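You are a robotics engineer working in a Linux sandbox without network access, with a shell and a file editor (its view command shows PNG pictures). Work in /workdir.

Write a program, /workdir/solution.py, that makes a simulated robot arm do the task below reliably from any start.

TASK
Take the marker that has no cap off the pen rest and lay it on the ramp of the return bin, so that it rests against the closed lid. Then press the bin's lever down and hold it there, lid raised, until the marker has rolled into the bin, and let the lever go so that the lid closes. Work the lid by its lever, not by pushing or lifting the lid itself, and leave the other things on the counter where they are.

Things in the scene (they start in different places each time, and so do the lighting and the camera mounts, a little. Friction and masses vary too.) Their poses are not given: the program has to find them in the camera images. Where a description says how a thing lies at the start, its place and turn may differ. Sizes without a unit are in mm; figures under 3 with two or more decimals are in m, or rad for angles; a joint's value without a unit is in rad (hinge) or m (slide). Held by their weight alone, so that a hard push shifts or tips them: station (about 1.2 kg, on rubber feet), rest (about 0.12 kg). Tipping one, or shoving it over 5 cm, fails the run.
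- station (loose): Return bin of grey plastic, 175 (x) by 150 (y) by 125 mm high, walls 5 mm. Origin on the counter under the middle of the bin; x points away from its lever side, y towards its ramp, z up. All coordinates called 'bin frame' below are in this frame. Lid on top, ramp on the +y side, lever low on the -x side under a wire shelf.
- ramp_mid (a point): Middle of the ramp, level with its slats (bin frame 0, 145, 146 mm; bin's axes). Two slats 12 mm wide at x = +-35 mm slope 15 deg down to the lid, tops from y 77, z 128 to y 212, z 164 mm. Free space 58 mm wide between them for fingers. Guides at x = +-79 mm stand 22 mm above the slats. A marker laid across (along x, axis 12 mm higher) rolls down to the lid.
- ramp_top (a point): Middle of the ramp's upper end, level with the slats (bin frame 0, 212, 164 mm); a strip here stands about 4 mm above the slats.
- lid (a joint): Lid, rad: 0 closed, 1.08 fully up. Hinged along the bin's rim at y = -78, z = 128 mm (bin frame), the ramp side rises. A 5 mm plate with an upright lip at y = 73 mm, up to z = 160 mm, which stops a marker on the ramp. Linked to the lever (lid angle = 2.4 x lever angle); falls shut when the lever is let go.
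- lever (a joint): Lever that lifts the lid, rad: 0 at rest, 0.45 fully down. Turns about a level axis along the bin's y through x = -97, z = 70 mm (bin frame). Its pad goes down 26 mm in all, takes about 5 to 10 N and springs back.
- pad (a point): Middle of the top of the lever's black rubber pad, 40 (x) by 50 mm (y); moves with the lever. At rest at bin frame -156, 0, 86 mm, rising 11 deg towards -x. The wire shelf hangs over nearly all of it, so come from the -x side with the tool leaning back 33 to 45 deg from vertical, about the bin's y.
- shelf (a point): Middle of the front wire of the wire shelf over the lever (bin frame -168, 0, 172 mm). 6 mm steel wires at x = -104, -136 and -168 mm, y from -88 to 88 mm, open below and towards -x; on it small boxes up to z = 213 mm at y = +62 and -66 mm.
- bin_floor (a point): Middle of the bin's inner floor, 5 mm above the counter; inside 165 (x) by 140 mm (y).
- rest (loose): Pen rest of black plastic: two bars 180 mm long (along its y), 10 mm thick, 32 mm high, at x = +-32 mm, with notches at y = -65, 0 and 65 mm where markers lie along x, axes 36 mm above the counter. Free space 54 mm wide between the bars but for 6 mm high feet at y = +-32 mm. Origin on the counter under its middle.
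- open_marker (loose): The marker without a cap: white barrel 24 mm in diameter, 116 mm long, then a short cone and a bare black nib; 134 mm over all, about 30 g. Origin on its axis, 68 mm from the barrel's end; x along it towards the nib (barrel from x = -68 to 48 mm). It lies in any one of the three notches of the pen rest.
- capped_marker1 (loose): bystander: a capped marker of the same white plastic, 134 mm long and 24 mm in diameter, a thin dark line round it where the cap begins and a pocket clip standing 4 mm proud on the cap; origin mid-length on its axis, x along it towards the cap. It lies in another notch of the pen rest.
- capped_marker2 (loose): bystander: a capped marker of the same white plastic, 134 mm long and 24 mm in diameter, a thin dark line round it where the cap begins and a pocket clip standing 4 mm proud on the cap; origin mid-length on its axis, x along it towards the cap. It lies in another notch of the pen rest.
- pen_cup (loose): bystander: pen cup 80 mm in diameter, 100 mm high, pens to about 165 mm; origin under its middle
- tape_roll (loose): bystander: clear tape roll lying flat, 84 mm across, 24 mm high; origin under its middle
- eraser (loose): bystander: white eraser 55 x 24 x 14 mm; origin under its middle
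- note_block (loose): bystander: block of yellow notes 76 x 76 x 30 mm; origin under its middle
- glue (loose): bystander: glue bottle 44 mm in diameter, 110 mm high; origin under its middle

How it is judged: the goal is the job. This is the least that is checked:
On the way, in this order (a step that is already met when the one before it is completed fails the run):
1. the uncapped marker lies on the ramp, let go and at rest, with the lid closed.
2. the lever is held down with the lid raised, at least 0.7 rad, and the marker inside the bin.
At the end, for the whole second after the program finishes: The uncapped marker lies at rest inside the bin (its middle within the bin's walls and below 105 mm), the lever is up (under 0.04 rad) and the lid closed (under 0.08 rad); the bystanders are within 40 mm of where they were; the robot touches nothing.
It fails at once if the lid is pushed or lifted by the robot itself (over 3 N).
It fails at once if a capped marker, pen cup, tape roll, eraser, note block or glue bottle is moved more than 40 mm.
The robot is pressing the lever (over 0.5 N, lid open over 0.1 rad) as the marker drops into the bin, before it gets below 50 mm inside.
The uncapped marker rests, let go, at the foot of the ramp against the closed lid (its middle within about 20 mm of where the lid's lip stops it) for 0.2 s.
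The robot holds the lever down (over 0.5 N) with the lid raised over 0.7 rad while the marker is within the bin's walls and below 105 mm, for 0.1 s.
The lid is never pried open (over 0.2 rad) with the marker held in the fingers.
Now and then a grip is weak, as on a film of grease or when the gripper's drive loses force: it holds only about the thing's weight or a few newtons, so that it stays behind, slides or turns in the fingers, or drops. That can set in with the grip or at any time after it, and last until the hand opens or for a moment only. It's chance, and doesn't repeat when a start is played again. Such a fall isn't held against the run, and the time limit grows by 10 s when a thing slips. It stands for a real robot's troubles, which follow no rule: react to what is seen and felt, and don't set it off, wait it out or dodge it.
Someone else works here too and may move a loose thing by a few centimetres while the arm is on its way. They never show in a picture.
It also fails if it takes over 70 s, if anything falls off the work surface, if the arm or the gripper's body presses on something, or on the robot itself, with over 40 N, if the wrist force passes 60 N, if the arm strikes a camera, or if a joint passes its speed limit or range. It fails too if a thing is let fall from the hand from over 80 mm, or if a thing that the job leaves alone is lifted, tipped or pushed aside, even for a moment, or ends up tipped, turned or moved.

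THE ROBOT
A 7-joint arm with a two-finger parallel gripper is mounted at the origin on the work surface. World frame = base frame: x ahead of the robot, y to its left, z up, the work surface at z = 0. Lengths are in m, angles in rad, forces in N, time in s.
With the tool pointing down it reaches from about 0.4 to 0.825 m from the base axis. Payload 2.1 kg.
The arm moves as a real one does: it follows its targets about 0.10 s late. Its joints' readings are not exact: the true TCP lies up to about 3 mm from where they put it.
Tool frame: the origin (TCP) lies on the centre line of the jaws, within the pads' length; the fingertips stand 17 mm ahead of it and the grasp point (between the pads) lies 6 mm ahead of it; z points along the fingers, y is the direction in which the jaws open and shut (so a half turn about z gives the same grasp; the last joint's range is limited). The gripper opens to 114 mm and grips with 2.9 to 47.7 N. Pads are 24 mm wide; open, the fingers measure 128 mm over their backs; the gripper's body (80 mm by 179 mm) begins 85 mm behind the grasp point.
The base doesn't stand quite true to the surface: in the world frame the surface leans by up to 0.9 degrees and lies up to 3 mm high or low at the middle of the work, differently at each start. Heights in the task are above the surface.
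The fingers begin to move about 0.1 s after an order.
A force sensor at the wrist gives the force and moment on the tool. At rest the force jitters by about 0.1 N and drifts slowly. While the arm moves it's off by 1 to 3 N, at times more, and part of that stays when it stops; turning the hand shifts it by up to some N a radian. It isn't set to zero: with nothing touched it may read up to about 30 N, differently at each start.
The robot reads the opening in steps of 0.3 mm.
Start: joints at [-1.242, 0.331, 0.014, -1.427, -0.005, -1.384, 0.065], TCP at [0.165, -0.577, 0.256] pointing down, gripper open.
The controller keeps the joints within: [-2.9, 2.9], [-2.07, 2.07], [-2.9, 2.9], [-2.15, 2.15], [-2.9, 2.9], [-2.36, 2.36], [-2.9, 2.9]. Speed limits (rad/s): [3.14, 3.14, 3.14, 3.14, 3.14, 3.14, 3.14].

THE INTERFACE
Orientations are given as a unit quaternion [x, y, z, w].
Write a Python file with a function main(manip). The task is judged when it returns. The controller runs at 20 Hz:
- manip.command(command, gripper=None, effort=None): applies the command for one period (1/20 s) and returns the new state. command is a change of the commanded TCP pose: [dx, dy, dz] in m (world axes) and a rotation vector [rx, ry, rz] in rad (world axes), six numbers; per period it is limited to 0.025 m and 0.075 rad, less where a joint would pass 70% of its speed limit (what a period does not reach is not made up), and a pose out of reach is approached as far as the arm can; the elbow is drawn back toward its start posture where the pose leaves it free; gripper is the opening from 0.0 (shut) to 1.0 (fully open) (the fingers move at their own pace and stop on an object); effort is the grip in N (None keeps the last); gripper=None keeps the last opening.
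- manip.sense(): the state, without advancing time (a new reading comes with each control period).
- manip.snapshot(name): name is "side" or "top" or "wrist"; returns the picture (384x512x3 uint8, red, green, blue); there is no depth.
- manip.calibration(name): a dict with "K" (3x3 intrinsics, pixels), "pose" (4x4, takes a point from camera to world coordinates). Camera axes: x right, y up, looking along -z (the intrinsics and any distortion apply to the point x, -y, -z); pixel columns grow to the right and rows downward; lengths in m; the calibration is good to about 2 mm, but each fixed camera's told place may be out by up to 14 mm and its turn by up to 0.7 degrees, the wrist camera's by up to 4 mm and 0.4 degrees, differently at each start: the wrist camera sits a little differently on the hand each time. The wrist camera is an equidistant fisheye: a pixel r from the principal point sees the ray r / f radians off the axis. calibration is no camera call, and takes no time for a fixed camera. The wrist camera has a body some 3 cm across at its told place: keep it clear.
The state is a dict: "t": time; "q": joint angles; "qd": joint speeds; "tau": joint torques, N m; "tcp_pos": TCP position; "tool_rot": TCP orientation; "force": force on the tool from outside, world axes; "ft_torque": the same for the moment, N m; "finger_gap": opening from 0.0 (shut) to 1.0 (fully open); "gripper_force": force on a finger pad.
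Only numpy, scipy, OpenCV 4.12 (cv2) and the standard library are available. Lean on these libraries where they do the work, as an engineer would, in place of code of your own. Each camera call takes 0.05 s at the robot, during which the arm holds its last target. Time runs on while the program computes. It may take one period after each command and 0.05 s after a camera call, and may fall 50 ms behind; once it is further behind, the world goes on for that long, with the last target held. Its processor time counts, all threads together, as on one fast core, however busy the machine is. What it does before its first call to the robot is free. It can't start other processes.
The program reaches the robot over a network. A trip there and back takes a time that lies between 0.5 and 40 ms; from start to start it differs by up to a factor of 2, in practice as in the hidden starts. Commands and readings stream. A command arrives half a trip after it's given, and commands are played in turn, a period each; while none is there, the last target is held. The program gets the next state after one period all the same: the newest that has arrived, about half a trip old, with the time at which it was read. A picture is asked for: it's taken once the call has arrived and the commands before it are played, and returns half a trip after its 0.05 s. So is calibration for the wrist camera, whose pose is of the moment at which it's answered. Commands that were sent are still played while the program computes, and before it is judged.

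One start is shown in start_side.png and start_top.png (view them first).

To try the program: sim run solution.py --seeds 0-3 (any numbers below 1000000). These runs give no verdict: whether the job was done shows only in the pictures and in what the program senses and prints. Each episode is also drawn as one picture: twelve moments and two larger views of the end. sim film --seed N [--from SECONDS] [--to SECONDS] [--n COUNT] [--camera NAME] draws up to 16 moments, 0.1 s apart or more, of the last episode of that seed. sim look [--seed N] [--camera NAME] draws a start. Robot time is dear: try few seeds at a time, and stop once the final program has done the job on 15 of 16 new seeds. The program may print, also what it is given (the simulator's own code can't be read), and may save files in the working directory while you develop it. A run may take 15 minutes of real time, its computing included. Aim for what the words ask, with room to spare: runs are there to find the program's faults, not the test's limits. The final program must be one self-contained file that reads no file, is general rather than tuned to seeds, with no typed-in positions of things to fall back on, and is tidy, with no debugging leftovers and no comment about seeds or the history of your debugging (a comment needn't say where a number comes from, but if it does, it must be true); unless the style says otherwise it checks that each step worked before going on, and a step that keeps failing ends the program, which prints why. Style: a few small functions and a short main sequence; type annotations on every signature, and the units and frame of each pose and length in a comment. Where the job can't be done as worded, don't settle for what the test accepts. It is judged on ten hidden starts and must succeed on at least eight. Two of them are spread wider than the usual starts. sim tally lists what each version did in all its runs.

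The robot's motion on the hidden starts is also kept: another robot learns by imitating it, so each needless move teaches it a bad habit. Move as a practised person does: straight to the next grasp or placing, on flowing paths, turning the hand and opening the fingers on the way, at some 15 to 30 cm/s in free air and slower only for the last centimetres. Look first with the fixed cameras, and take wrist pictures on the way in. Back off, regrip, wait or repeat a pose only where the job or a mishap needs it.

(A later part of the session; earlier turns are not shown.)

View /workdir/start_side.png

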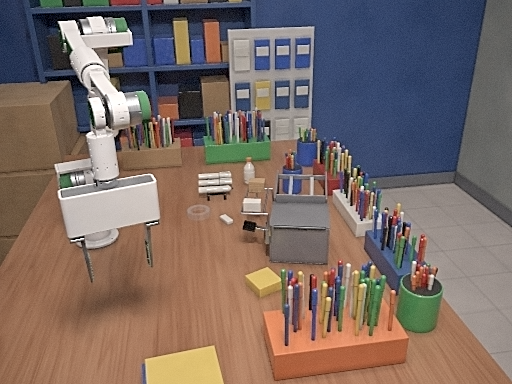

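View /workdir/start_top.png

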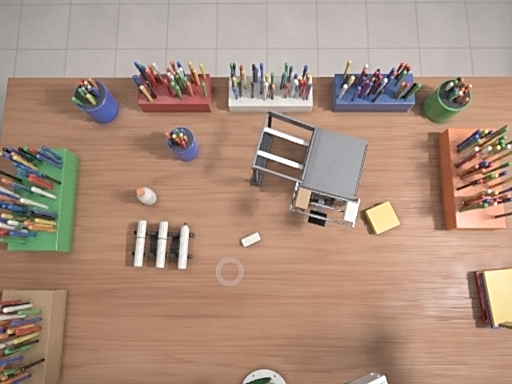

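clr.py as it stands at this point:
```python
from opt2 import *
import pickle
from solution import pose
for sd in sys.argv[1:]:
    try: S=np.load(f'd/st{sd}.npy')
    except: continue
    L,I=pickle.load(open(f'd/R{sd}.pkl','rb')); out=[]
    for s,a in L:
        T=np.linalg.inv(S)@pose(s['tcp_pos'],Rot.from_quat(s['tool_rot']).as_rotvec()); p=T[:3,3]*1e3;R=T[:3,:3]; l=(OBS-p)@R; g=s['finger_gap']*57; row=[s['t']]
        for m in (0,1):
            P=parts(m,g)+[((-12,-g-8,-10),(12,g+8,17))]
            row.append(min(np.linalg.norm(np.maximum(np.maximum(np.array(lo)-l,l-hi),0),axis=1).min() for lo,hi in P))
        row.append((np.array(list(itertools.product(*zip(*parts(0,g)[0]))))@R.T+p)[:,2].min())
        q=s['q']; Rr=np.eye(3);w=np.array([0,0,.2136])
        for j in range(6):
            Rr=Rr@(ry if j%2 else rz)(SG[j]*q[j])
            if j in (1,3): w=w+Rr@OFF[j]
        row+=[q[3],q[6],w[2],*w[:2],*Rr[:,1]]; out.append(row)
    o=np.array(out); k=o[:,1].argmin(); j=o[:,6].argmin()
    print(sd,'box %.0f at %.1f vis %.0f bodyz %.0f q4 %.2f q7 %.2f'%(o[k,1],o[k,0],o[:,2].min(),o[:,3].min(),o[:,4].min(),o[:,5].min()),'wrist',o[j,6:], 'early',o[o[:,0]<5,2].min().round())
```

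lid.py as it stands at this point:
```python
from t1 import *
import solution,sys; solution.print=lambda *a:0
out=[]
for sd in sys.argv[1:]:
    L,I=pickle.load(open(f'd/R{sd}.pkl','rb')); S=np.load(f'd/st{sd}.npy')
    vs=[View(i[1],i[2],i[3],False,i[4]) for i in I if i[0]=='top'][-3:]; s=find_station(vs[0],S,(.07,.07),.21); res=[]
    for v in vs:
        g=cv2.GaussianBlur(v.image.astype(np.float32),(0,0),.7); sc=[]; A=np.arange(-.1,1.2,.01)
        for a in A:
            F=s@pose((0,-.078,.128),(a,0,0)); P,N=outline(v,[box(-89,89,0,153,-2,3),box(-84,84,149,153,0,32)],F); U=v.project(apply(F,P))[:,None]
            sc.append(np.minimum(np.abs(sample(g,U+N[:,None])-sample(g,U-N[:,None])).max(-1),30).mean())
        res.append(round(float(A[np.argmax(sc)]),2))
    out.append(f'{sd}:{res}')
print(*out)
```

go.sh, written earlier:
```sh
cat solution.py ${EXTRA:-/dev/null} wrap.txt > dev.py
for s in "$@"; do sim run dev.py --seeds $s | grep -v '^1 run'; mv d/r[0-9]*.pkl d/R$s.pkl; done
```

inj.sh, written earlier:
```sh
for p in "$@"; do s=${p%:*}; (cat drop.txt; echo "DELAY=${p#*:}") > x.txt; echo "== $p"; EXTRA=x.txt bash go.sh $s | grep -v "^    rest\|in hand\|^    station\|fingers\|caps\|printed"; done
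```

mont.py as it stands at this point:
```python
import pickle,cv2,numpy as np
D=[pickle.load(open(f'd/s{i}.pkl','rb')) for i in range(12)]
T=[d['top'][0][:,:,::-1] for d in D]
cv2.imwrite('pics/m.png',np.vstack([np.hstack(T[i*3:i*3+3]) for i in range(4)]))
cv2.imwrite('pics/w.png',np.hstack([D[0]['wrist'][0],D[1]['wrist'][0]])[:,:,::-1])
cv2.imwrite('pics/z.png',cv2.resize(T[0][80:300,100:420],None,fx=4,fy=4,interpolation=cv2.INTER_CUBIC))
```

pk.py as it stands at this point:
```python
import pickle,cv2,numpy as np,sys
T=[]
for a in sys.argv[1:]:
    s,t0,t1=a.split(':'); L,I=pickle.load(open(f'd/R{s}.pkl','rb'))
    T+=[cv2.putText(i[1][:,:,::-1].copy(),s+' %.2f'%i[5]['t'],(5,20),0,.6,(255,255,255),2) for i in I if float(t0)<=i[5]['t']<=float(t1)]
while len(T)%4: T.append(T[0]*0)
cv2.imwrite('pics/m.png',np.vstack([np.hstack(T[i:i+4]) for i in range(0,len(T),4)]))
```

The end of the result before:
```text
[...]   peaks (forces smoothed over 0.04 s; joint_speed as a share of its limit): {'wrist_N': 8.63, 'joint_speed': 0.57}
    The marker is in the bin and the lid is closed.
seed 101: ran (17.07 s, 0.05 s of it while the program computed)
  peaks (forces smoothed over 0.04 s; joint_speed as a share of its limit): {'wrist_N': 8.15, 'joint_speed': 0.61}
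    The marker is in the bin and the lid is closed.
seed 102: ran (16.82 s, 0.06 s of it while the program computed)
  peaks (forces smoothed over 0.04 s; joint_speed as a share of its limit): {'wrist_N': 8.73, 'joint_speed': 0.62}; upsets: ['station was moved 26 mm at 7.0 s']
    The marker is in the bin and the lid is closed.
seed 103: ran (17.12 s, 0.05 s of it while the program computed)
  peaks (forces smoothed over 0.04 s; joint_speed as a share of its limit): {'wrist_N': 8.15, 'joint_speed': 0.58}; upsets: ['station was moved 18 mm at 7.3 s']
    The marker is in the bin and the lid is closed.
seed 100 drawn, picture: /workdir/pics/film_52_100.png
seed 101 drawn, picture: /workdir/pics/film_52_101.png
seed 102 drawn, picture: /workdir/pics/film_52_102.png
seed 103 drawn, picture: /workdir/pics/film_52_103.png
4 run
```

```bash
cd /workdir; for r in 104-107 108-111 112-115; do sim run solution.py --seeds $r | grep -v "printed\|drawn"; done; python3 - <<'E'
import cv2,glob,numpy as np
T=[]
for s in range(100,116):
    im=cv2.imread(glob.glob(f'pics/film_*_{s}.png')[0]); T.append(cv2.putText(im[675+50:675+370,600+60:600+560].copy(),str(s),(5,25),0,.8,(255,255,255),2))
cv2.imwrite('pics/m.png',np.vstack([np.hstack(T[i:i+4]) for i in range(0,16,4)]))
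E
```

View /workdir/pics/m.png

View /workdir/pics/film_52_102.png

```text
seed 104: ran (16.48 s, 0.06 s of it while the program computed)
  peaks (forces smoothed over 0.04 s; joint_speed as a share of its limit): {'wrist_N': 7.99, 'joint_speed': 0.59}
    The marker is in the bin and the lid is closed.
seed 105: ran (17.92 s, 0.11 s of it while the program computed)
  peaks (forces smoothed over 0.04 s; joint_speed as a share of its limit): {'wrist_N': 9.24, 'joint_speed': 0.59}; upsets: ['station was moved 29 mm at 7.6 s']
    The marker is in the bin and the lid is closed.
seed 106: ran (16.48 s, 0.12 s of it while the program computed)
  peaks (forces smoothed over 0.04 s; joint_speed as a share of its limit): {'wrist_N': 7.81, 'joint_speed': 0.57}
    The marker is in the bin and the lid is closed.
seed 107: ran (16.07 s, 0.05 s of it while the program computed)
  peaks (forces smoothed over 0.04 s; joint_speed as a share of its limit): {'wrist_N': 10.15, 'joint_speed': 0.58}
    The marker is in the bin and the lid is closed.
4 run
seed 108: ran (18.02 s, 0.06 s of it while the program computed)
  peaks (forces smoothed over 0.04 s; joint_speed as a share of its limit): {'wrist_N': 7.34, 'joint_speed': 0.58}; upsets: ['station was moved 27 mm at 7.9 s']
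    The marker is in the bin and the lid is closed.
seed 109: ran (16.27 s)
  peaks (forces smoothed over 0.04 s; joint_speed as a share of its limit): {'wrist_N': 9.03, 'joint_speed': 0.62}
    The marker is in the bin and the lid is closed.
seed 110: ran (17.12 s, 0.05 s of it while the program computed)
  peaks (forces smoothed over 0.04 s; joint_speed as a share of its limit): {'wrist_N': 8.78, 'joint_speed': 0.63}
    The marker is in the bin and the lid is closed.
seed 111: ran (15.92 s)
  peaks (forces smoothed over 0.04 s; joint_speed as a share of its limit): {'wrist_N': 9.82, 'joint_speed': 0.55}
    The marker is in the bin and the lid is closed.
4 run
seed 112: ran (17.52 s, 0.05 s of it while the program computed)
  peaks (forces smoothed over 0.04 s; joint_speed as a share of its limit): {'wrist_N': 8.91, 'joint_speed': 0.61}
    The marker is in the bin and the lid is closed.
seed 113: ran (16.63 s, 0.06 s of it while the program computed)
  peaks (forces smoothed over 0.04 s; joint_speed as a share of its limit): {'wrist_N': 10.57, 'joint_speed': 0.6}
    The marker is in the bin and the lid is closed.
seed 114: ran (17.12 s)
  peaks (forces smoothed over 0.04 s; joint_speed as a share of its limit): {'wrist_N': 8.3, 'joint_speed': 0.57}
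    The marker is in the bin and the lid is closed.
seed 115: ran (15.87 s)
  peaks (forces smoothed over 0.04 s; joint_speed as a share of its limit): {'wrist_N': 9.64, 'joint_speed': 0.53}
    The marker is in the bin and the lid is closed.
4 run
```

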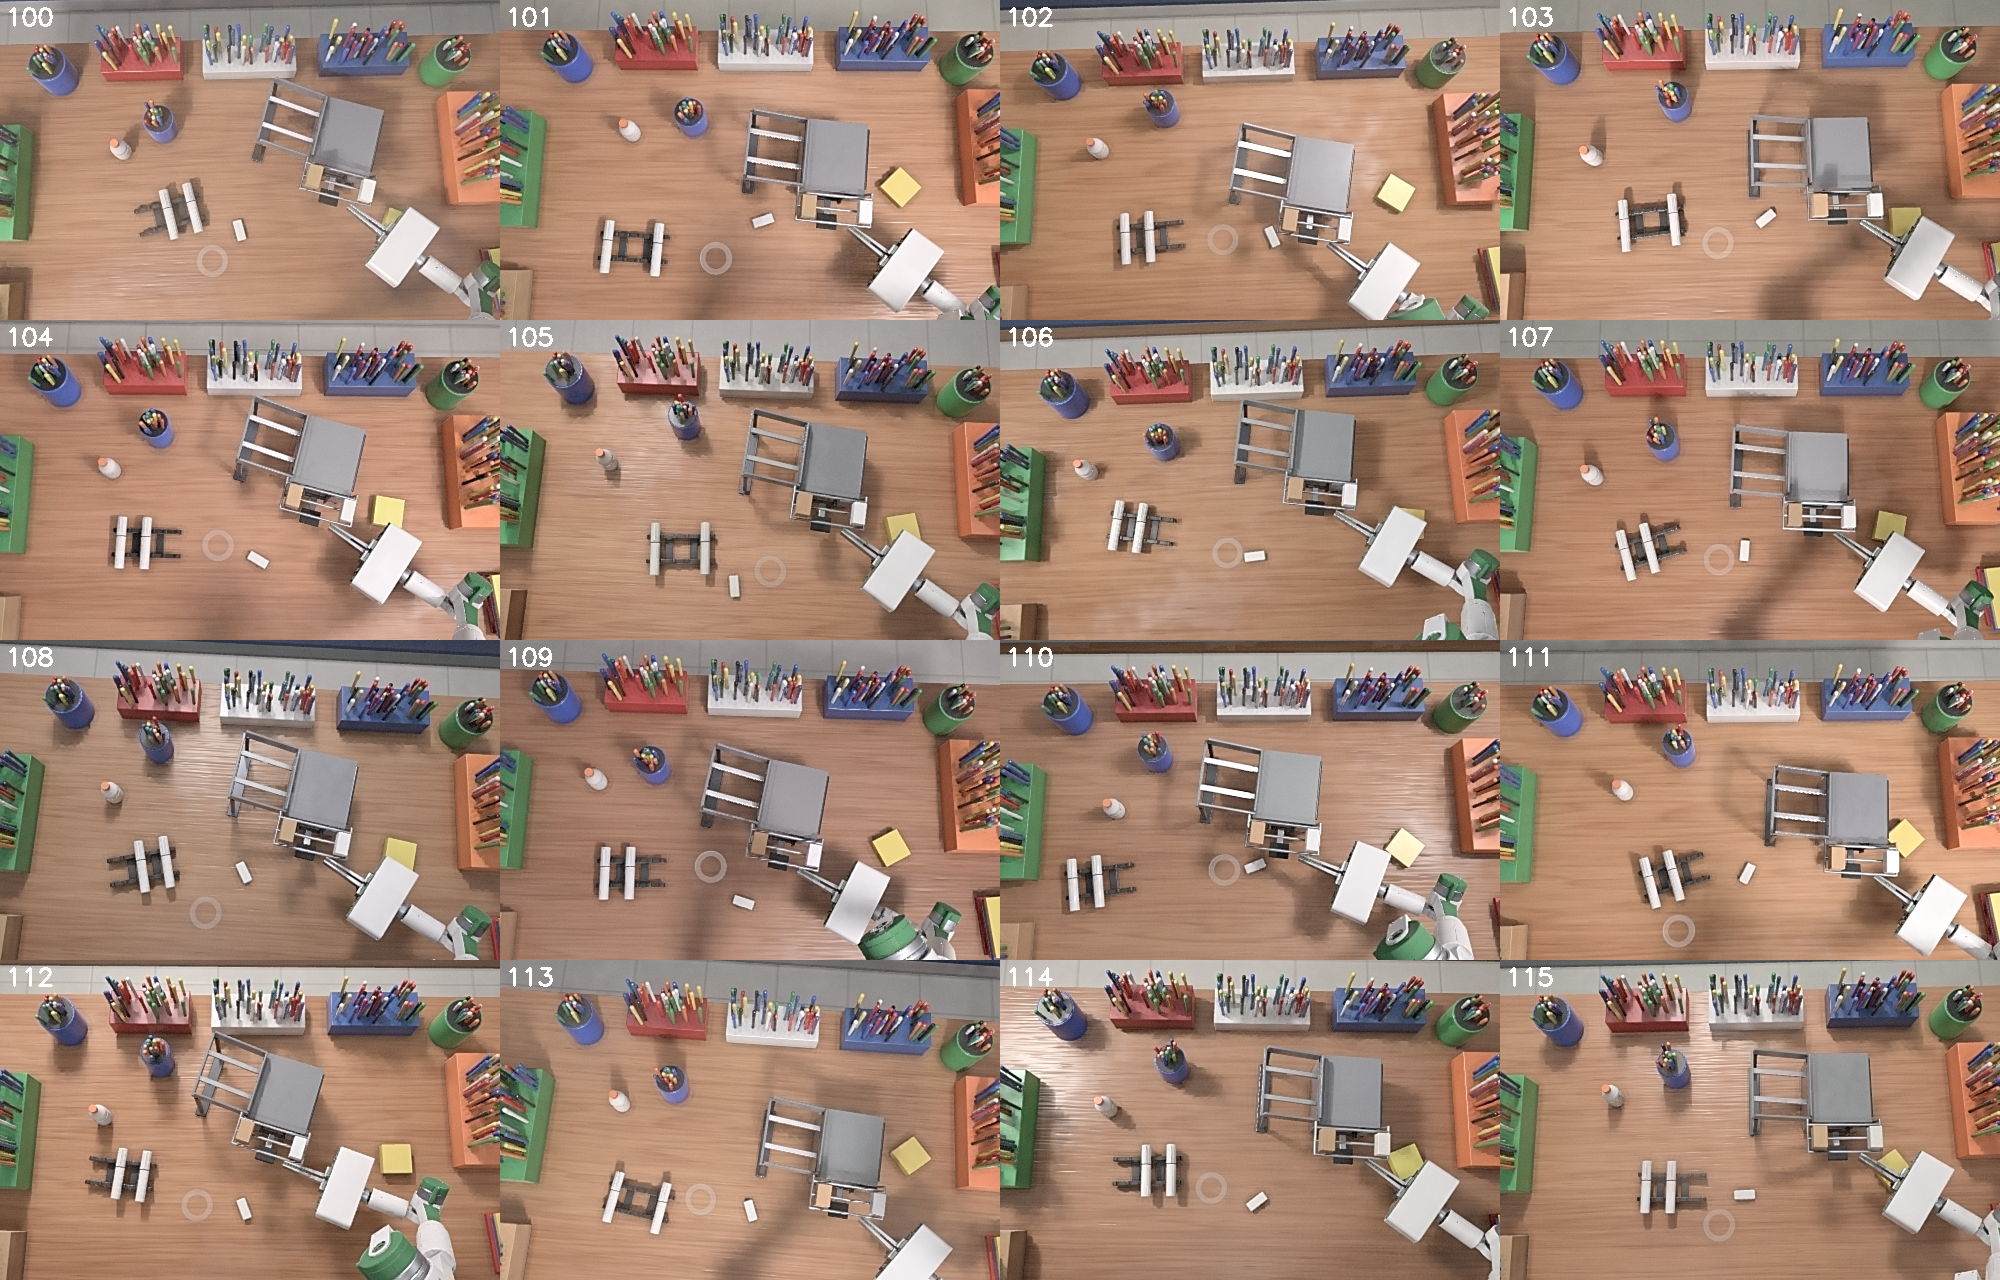

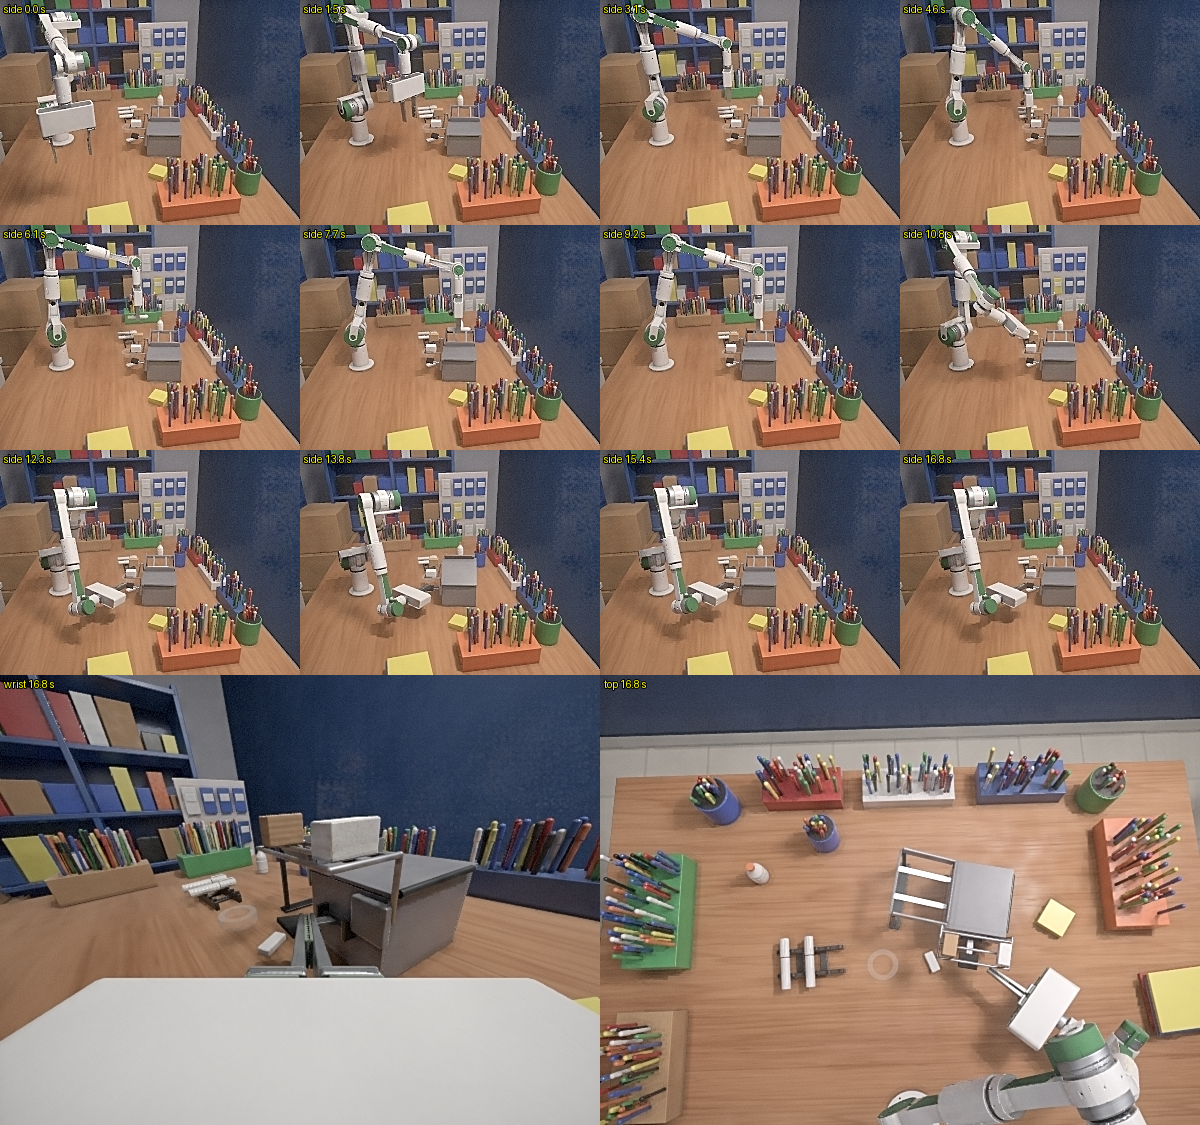

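```bash
cd /workdir; sed -i 's/g = self.grip/g = self.opening/; s/g\[0\] == 0: self.grip = (0.026 \/ 0.114, 25)/g == 0: self.opening = 0.026 \/ 0.114/; s/self.grip = g/self.opening = g/' drop.txt; bash inj.sh 114:0.6 106:0.1; python3 clr.py 114 106; python3 lid.py 114 106; python3 - <<'E'
import pickle,cv2,numpy as np
R=[]
for s in (114,106):
    L,I=pickle.load(open(f'd/R{s}.pkl','rb')); T=[i[1][70:330,90:470,::-1] for i in I if i[0]=='top']; R.append(np.hstack([T[0],T[-2],T[-1],cv2.addWeighted(T[0],.5,T[-1],.5,0)]))
cv2.imwrite('pics/z.png',np.vstack(R))
E
sim tally | tail -8
```

View /workdir/pics/z.png

```text
== 114:0.6
seed 114: ran (13.71 s, 0.13 s of it while the program computed)
  peaks (forces smoothed over 0.04 s; joint_speed as a share of its limit): {'wrist_N': 1.53, 'joint_speed': 0.19}
    Stopped: the marker has fallen where the hand cannot get at it
seed 114 drawn, picture: /workdir/pics/film_65_114.png
== 106:0.1
seed 106: ran (21.36 s, 0.13 s of it while the program computed)
  peaks (forces smoothed over 0.04 s; joint_speed as a share of its limit): {'wrist_N': 7.76, 'joint_speed': 0.56}
    The marker is in the bin and the lid is closed.
seed 106 drawn, picture: /workdir/pics/film_66_106.png
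106 box 11 at 17.3 vis 20 bodyz 39 q4 -1.93 q7 -2.51 wrist [ 0.144  0.348 -0.456  0.745 -0.407  0.529] early 42.0
version 18, dev.py: 1 runs, on seeds 24; peak wrist force 9 N, highest fall 89 mm, largest shift of a thing to be left alone 5 mm
version 19, dev.py: 1 runs, on seeds 25; peak wrist force 9 N, highest fall 133 mm, largest shift of a thing to be left alone 0 mm
version 20, dev.py: 1 runs, on seeds 18; peak wrist force 8 N, highest fall 122 mm, largest shift of a thing to be left alone 8 mm
version 21, dev.py: 1 runs, on seeds 26; peak wrist force 2 N, highest fall 172 mm, largest shift of a thing to be left alone 0 mm
version 22, dev.py: 1 runs, on seeds 27; peak wrist force 8 N, highest fall 91 mm, largest shift of a thing to be left alone 5 mm
version 23, solution.py as it stands: 16 runs, on seeds 100-115; peak wrist force 11 N, highest fall 101 mm, largest shift of a thing to be left alone 0 mm
version 24, dev.py: 1 runs, on seeds 114; peak wrist force 2 N, highest fall 95 mm, largest shift of a thing to be left alone 5 mm
version 25, dev.py: 1 runs, on seeds 106; peak wrist force 8 N, highest fall 78 mm, largest shift of a thing to be left alone 0 mm
Traceback (most recent call last):
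  File "/workdir/lid.py", line 5, in <module>
    L,I=pickle.load(open(f'd/R{sd}.pkl','rb')); S=np.load(f'd/st{sd}.npy')
                                                  ~~~~~~~^^^^^^^^^^^^^^^^^
FileNotFoundError: [Errno 2] No such file or directory: 'd/st114.npy'
Traceback (most recent call last):
  File "<stdin>", line 4, in <module>
IndexError: list index out of range
```

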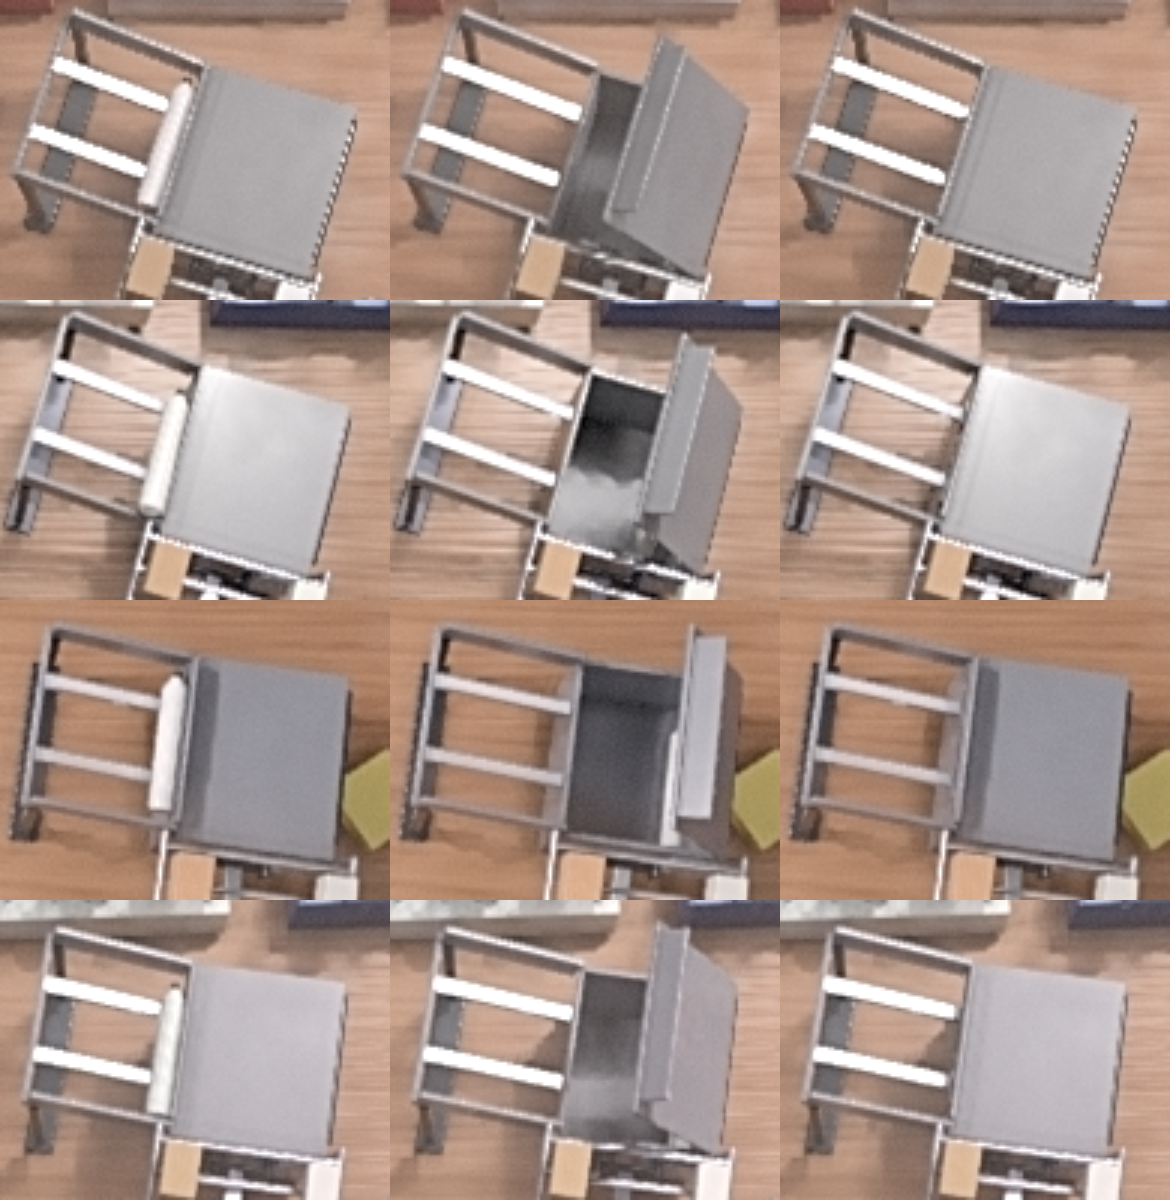

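```bash
cd /workdir; sim tally; python3 pk.py 114:6:14
```

View /workdir/pics/m.png

```text
versions 1-13: 39 runs
version 14, dev.py: 1 runs, on seeds 20; peak wrist force 8 N, highest fall 100 mm, largest shift of a thing to be left alone 0 mm
version 15, dev.py: 1 runs, on seeds 21; peak wrist force 10 N, highest fall 112 mm, largest shift of a thing to be left alone 27 mm
version 16, dev.py: 1 runs, on seeds 22; peak wrist force 9 N, highest fall 100 mm, largest shift of a thing to be left alone 0 mm
version 17, dev.py: 1 runs, on seeds 23; peak wrist force 8 N, highest fall 84 mm, largest shift of a thing to be left alone 0 mm
version 18, dev.py: 1 runs, on seeds 24; peak wrist force 9 N, highest fall 89 mm, largest shift of a thing to be left alone 5 mm
version 19, dev.py: 1 runs, on seeds 25; peak wrist force 9 N, highest fall 133 mm, largest shift of a thing to be left alone 0 mm
version 20, dev.py: 1 runs, on seeds 18; peak wrist force 8 N, highest fall 122 mm, largest shift of a thing to be left alone 8 mm
version 21, dev.py: 1 runs, on seeds 26; peak wrist force 2 N, highest fall 172 mm, largest shift of a thing to be left alone 0 mm
version 22, dev.py: 1 runs, on seeds 27; peak wrist force 8 N, highest fall 91 mm, largest shift of a thing to be left alone 5 mm
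version 23, solution.py as it stands: 16 runs, on seeds 100-115; peak wrist force 11 N, highest fall 101 mm, largest shift of a thing to be left alone 0 mm
version 24, dev.py: 1 runs, on seeds 114; peak wrist force 2 N, highest fall 95 mm, largest shift of a thing to be left alone 5 mm
version 25, dev.py: 1 runs, on seeds 106; peak wrist force 8 N, highest fall 78 mm, largest shift of a thing to be left alone 0 mm
```

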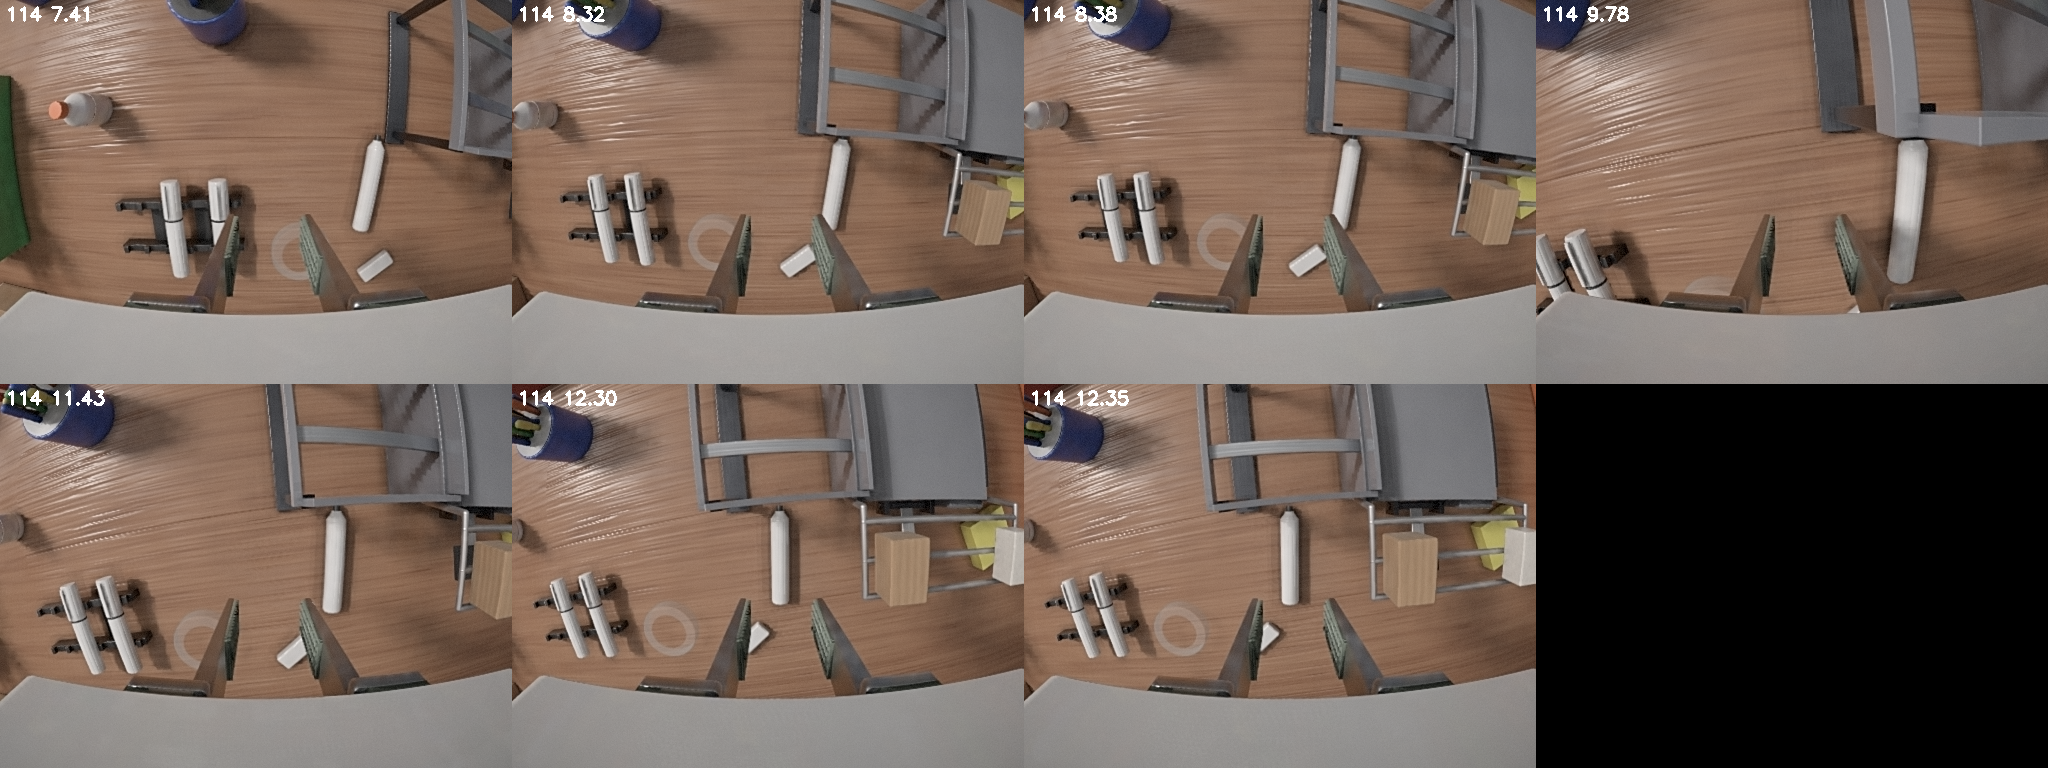

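```bash
cd /workdir && cat go.sh && md5sum solution.py && grep -n "^def \|^class " solution.py && sed -n '/^def main/,$p' solution.py && sim tally | tail -30
```

```text
cat solution.py ${EXTRA:-/dev/null} wrap.txt > dev.py
for s in "$@"; do sim run dev.py --seeds $s | grep -v '^1 run'; mv d/r[0-9]*.pkl d/R$s.pkl; mv d/st.npy d/st$s.npy 2>/dev/null; done
7722a1bc0fdb78925c4feae0d307af09  solution.py
21:class Failure(Exception):
30:def pose(xyz: Sequence[float] = (0, 0, 0), rotvec: Sequence[float] = (0, 0, 0)) -> Array:
37:def apply(frame: Array, points: Array) -> Array:
42:def heading(frame: Array) -> float:
47:def difference(goal: Array, start: Array) -> Array:
53:def moved(start: Array, step: Array) -> Array:
60:def raised(frame: Array, height: float) -> Array:
65:def at_height(frame: Array, z: float) -> Array:
70:def level(frame: Array, z: float) -> Array:
75:def distance(a: Array, b: Array) -> float:
80:def box(x0: float, x1: float, y0: float, y1: float, z0: float, z1: float) -> Array:
85:def sloped(x0: float, x1: float, z0: float, z1: float) -> Array:
92:def turned(*rings: tuple[float, float]) -> Array:
124:class View:
168:def hide(view: View, parts: list[Array], frame: Array) -> None:
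175:def hide_gripper(view: View, tcp: Array, gap: float) -> None:
185:def sample(feature: Array, pixels: Array) -> Array:
191:def search(view: View, feature: Array, plan: list[Patch], near: Array, height: float,
218:def outline(view: View, parts: list[Array], frame: Array) -> tuple[Array, Array]:
241:def fit(view: View, feature: Array, parts: list[Array], start: Array,
272:def best_fit(view: View, feature: Array, parts: list[Array], starts: list[Array],
278:def patch(view: View, feature: Array, frame: Array, half_x: float, half_y: float) -> float:
284:def find_station(view: View, near: Array, reach: Sequence[float], turn: float) -> Array:
295:def find_rest(view: View, near: Array, reach: Sequence[float], turn: float) -> Array:
304:def cap_line(view: View, marker: Array) -> float:
314:def notches(rest: Array) -> list[Array]:
319:def find_marker(view: View, near: Array, reach: Sequence[float], turns: Sequence[float],
333:def nib(view: View, marker: Array) -> float:
355:class Arm:
461:class Grip:
470:class Scene:
483:def on_ramp(station: Array, y: float) -> Array:
488:def survey(arm: Arm) -> Scene:
499:def sight_marker(view: View, scene: Scene) -> bool:
516:def hide_lookalikes(view: View, scene: Scene) -> None:
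523:def grasp_pose(marker: Array, grip: Grip) -> Array:
531:def choose_grip(view: View, scene: Scene) -> Grip:
559:def approach_rest(arm: Arm, scene: Scene) -> None:
570:def holding(arm: Arm) -> bool:
575:def home_in(arm: Arm, goal: Callable[[], Array], sight: Callable[[View], bool],
600:def pick(arm: Arm, scene: Scene) -> bool:
614:def release_pose(station: Array, held: Array) -> Array:
620:def check_hold(view: View, tcp: Array, held: Array) -> Array:
631:def place(arm: Arm, scene: Scene) -> bool:
662:def at_foot(scene: Scene) -> bool:
668:def rolled_to_lid(arm: Arm, scene: Scene) -> bool:
679:def spot_stray(arm: Arm, scene: Scene) -> bool:
692:def find_stray(arm: Arm, scene: Scene) -> None:
712:def approach_stray(arm: Arm, scene: Scene) -> None:
725:def lay_on_ramp(arm: Arm, scene: Scene) -> None:
738:def press_pose(station: Array, offset: Sequence[float]) -> Array:
752:def watch_station(arm: Arm, scene: Scene) -> tuple[View, bool]:
762:def approach_lever(arm: Arm, scene: Scene) -> None:
770:def hold_lever(arm: Arm, scene: Scene, before: View) -> bool:
788:def work_lever(arm: Arm, scene: Scene) -> None:
810:def main(manip: Any) -> None:
def main(manip: Any) -> None:
    """Do the job, or print why it had to stop."""
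    arm = Arm(manip)
    try:
        arm.align_camera()
        scene = survey(arm)
        approach_rest(arm, scene)
        lay_on_ramp(arm, scene)
        approach_lever(arm, scene)
        work_lever(arm, scene)
        print("The marker is in the bin and the lid is closed.")
    except Failure as why:
        print(f"Stopped: {why}")
versions 1-13: 39 runs
version 14, dev.py: 1 runs, on seeds 20; peak wrist force 8 N, highest fall 100 mm, largest shift of a thing to be left alone 0 mm
version 15, dev.py: 1 runs, on seeds 21; peak wrist force 10 N, highest fall 112 mm, largest shift of a thing to be left alone 27 mm
version 16, dev.py: 1 runs, on seeds 22; peak wrist force 9 N, highest fall 100 mm, largest shift of a thing to be left alone 0 mm
version 17, dev.py: 1 runs, on seeds 23; peak wrist force 8 N, highest fall 84 mm, largest shift of a thing to be left alone 0 mm
version 18, dev.py: 1 runs, on seeds 24; peak wrist force 9 N, highest fall 89 mm, largest shift of a thing to be left alone 5 mm
version 19, dev.py: 1 runs, on seeds 25; peak wrist force 9 N, highest fall 133 mm, largest shift of a thing to be left alone 0 mm
version 20, dev.py: 1 runs, on seeds 18; peak wrist force 8 N, highest fall 122 mm, largest shift of a thing to be left alone 8 mm
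version 21, dev.py: 1 runs, on seeds 26; peak wrist force 2 N, highest fall 172 mm, largest shift of a thing to be left alone 0 mm
version 22, dev.py: 1 runs, on seeds 27; peak wrist force 8 N, highest fall 91 mm, largest shift of a thing to be left alone 5 mm
version 23, solution.py as it stands: 16 runs, on seeds 100-115; peak wrist force 11 N, highest fall 101 mm, largest shift of a thing to be left alone 0 mm
version 24, dev.py: 1 runs, on seeds 114; peak wrist force 2 N, highest fall 95 mm, largest shift of a thing to be left alone 5 mm
version 25, dev.py: 1 runs, on seeds 106; peak wrist force 8 N, highest fall 78 mm, largest shift of a thing to be left alone 0 mm
```

```bash
cd /workdir && cp solution.py nolever.py && cat >> nolever.py <<'E'


def work_lever(arm, scene):
    pass
E
sim run nolever.py --seeds 100-101; sim tally | tail -3; md5sum solution.py
```

```text
seed 100: ran (12.61 s)
  peaks (forces smoothed over 0.04 s; joint_speed as a share of its limit): {'wrist_N': 2.22, 'joint_speed': 0.57}
  printed:
    The marker is in the bin and the lid is closed.
seed 101: ran (12.46 s)
  peaks (forces smoothed over 0.04 s; joint_speed as a share of its limit): {'wrist_N': 2.23, 'joint_speed': 0.6}
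  printed:
    The marker is in the bin and the lid is closed.
seed 100 drawn, picture: /workdir/pics/film_68_100.png
seed 101 drawn, picture: /workdir/pics/film_68_101.png
2 run
version 24, dev.py: 1 runs, on seeds 114; peak wrist force 2 N, highest fall 95 mm, largest shift of a thing to be left alone 5 mm
version 25, dev.py: 1 runs, on seeds 106; peak wrist force 8 N, highest fall 78 mm, largest shift of a thing to be left alone 0 mm
version 26, nolever.py: 2 runs, on seeds 100-101; peak wrist force 2 N, highest fall 0 mm, largest shift of a thing to be left alone 0 mm
7722a1bc0fdb78925c4feae0d307af09  solution.py
```

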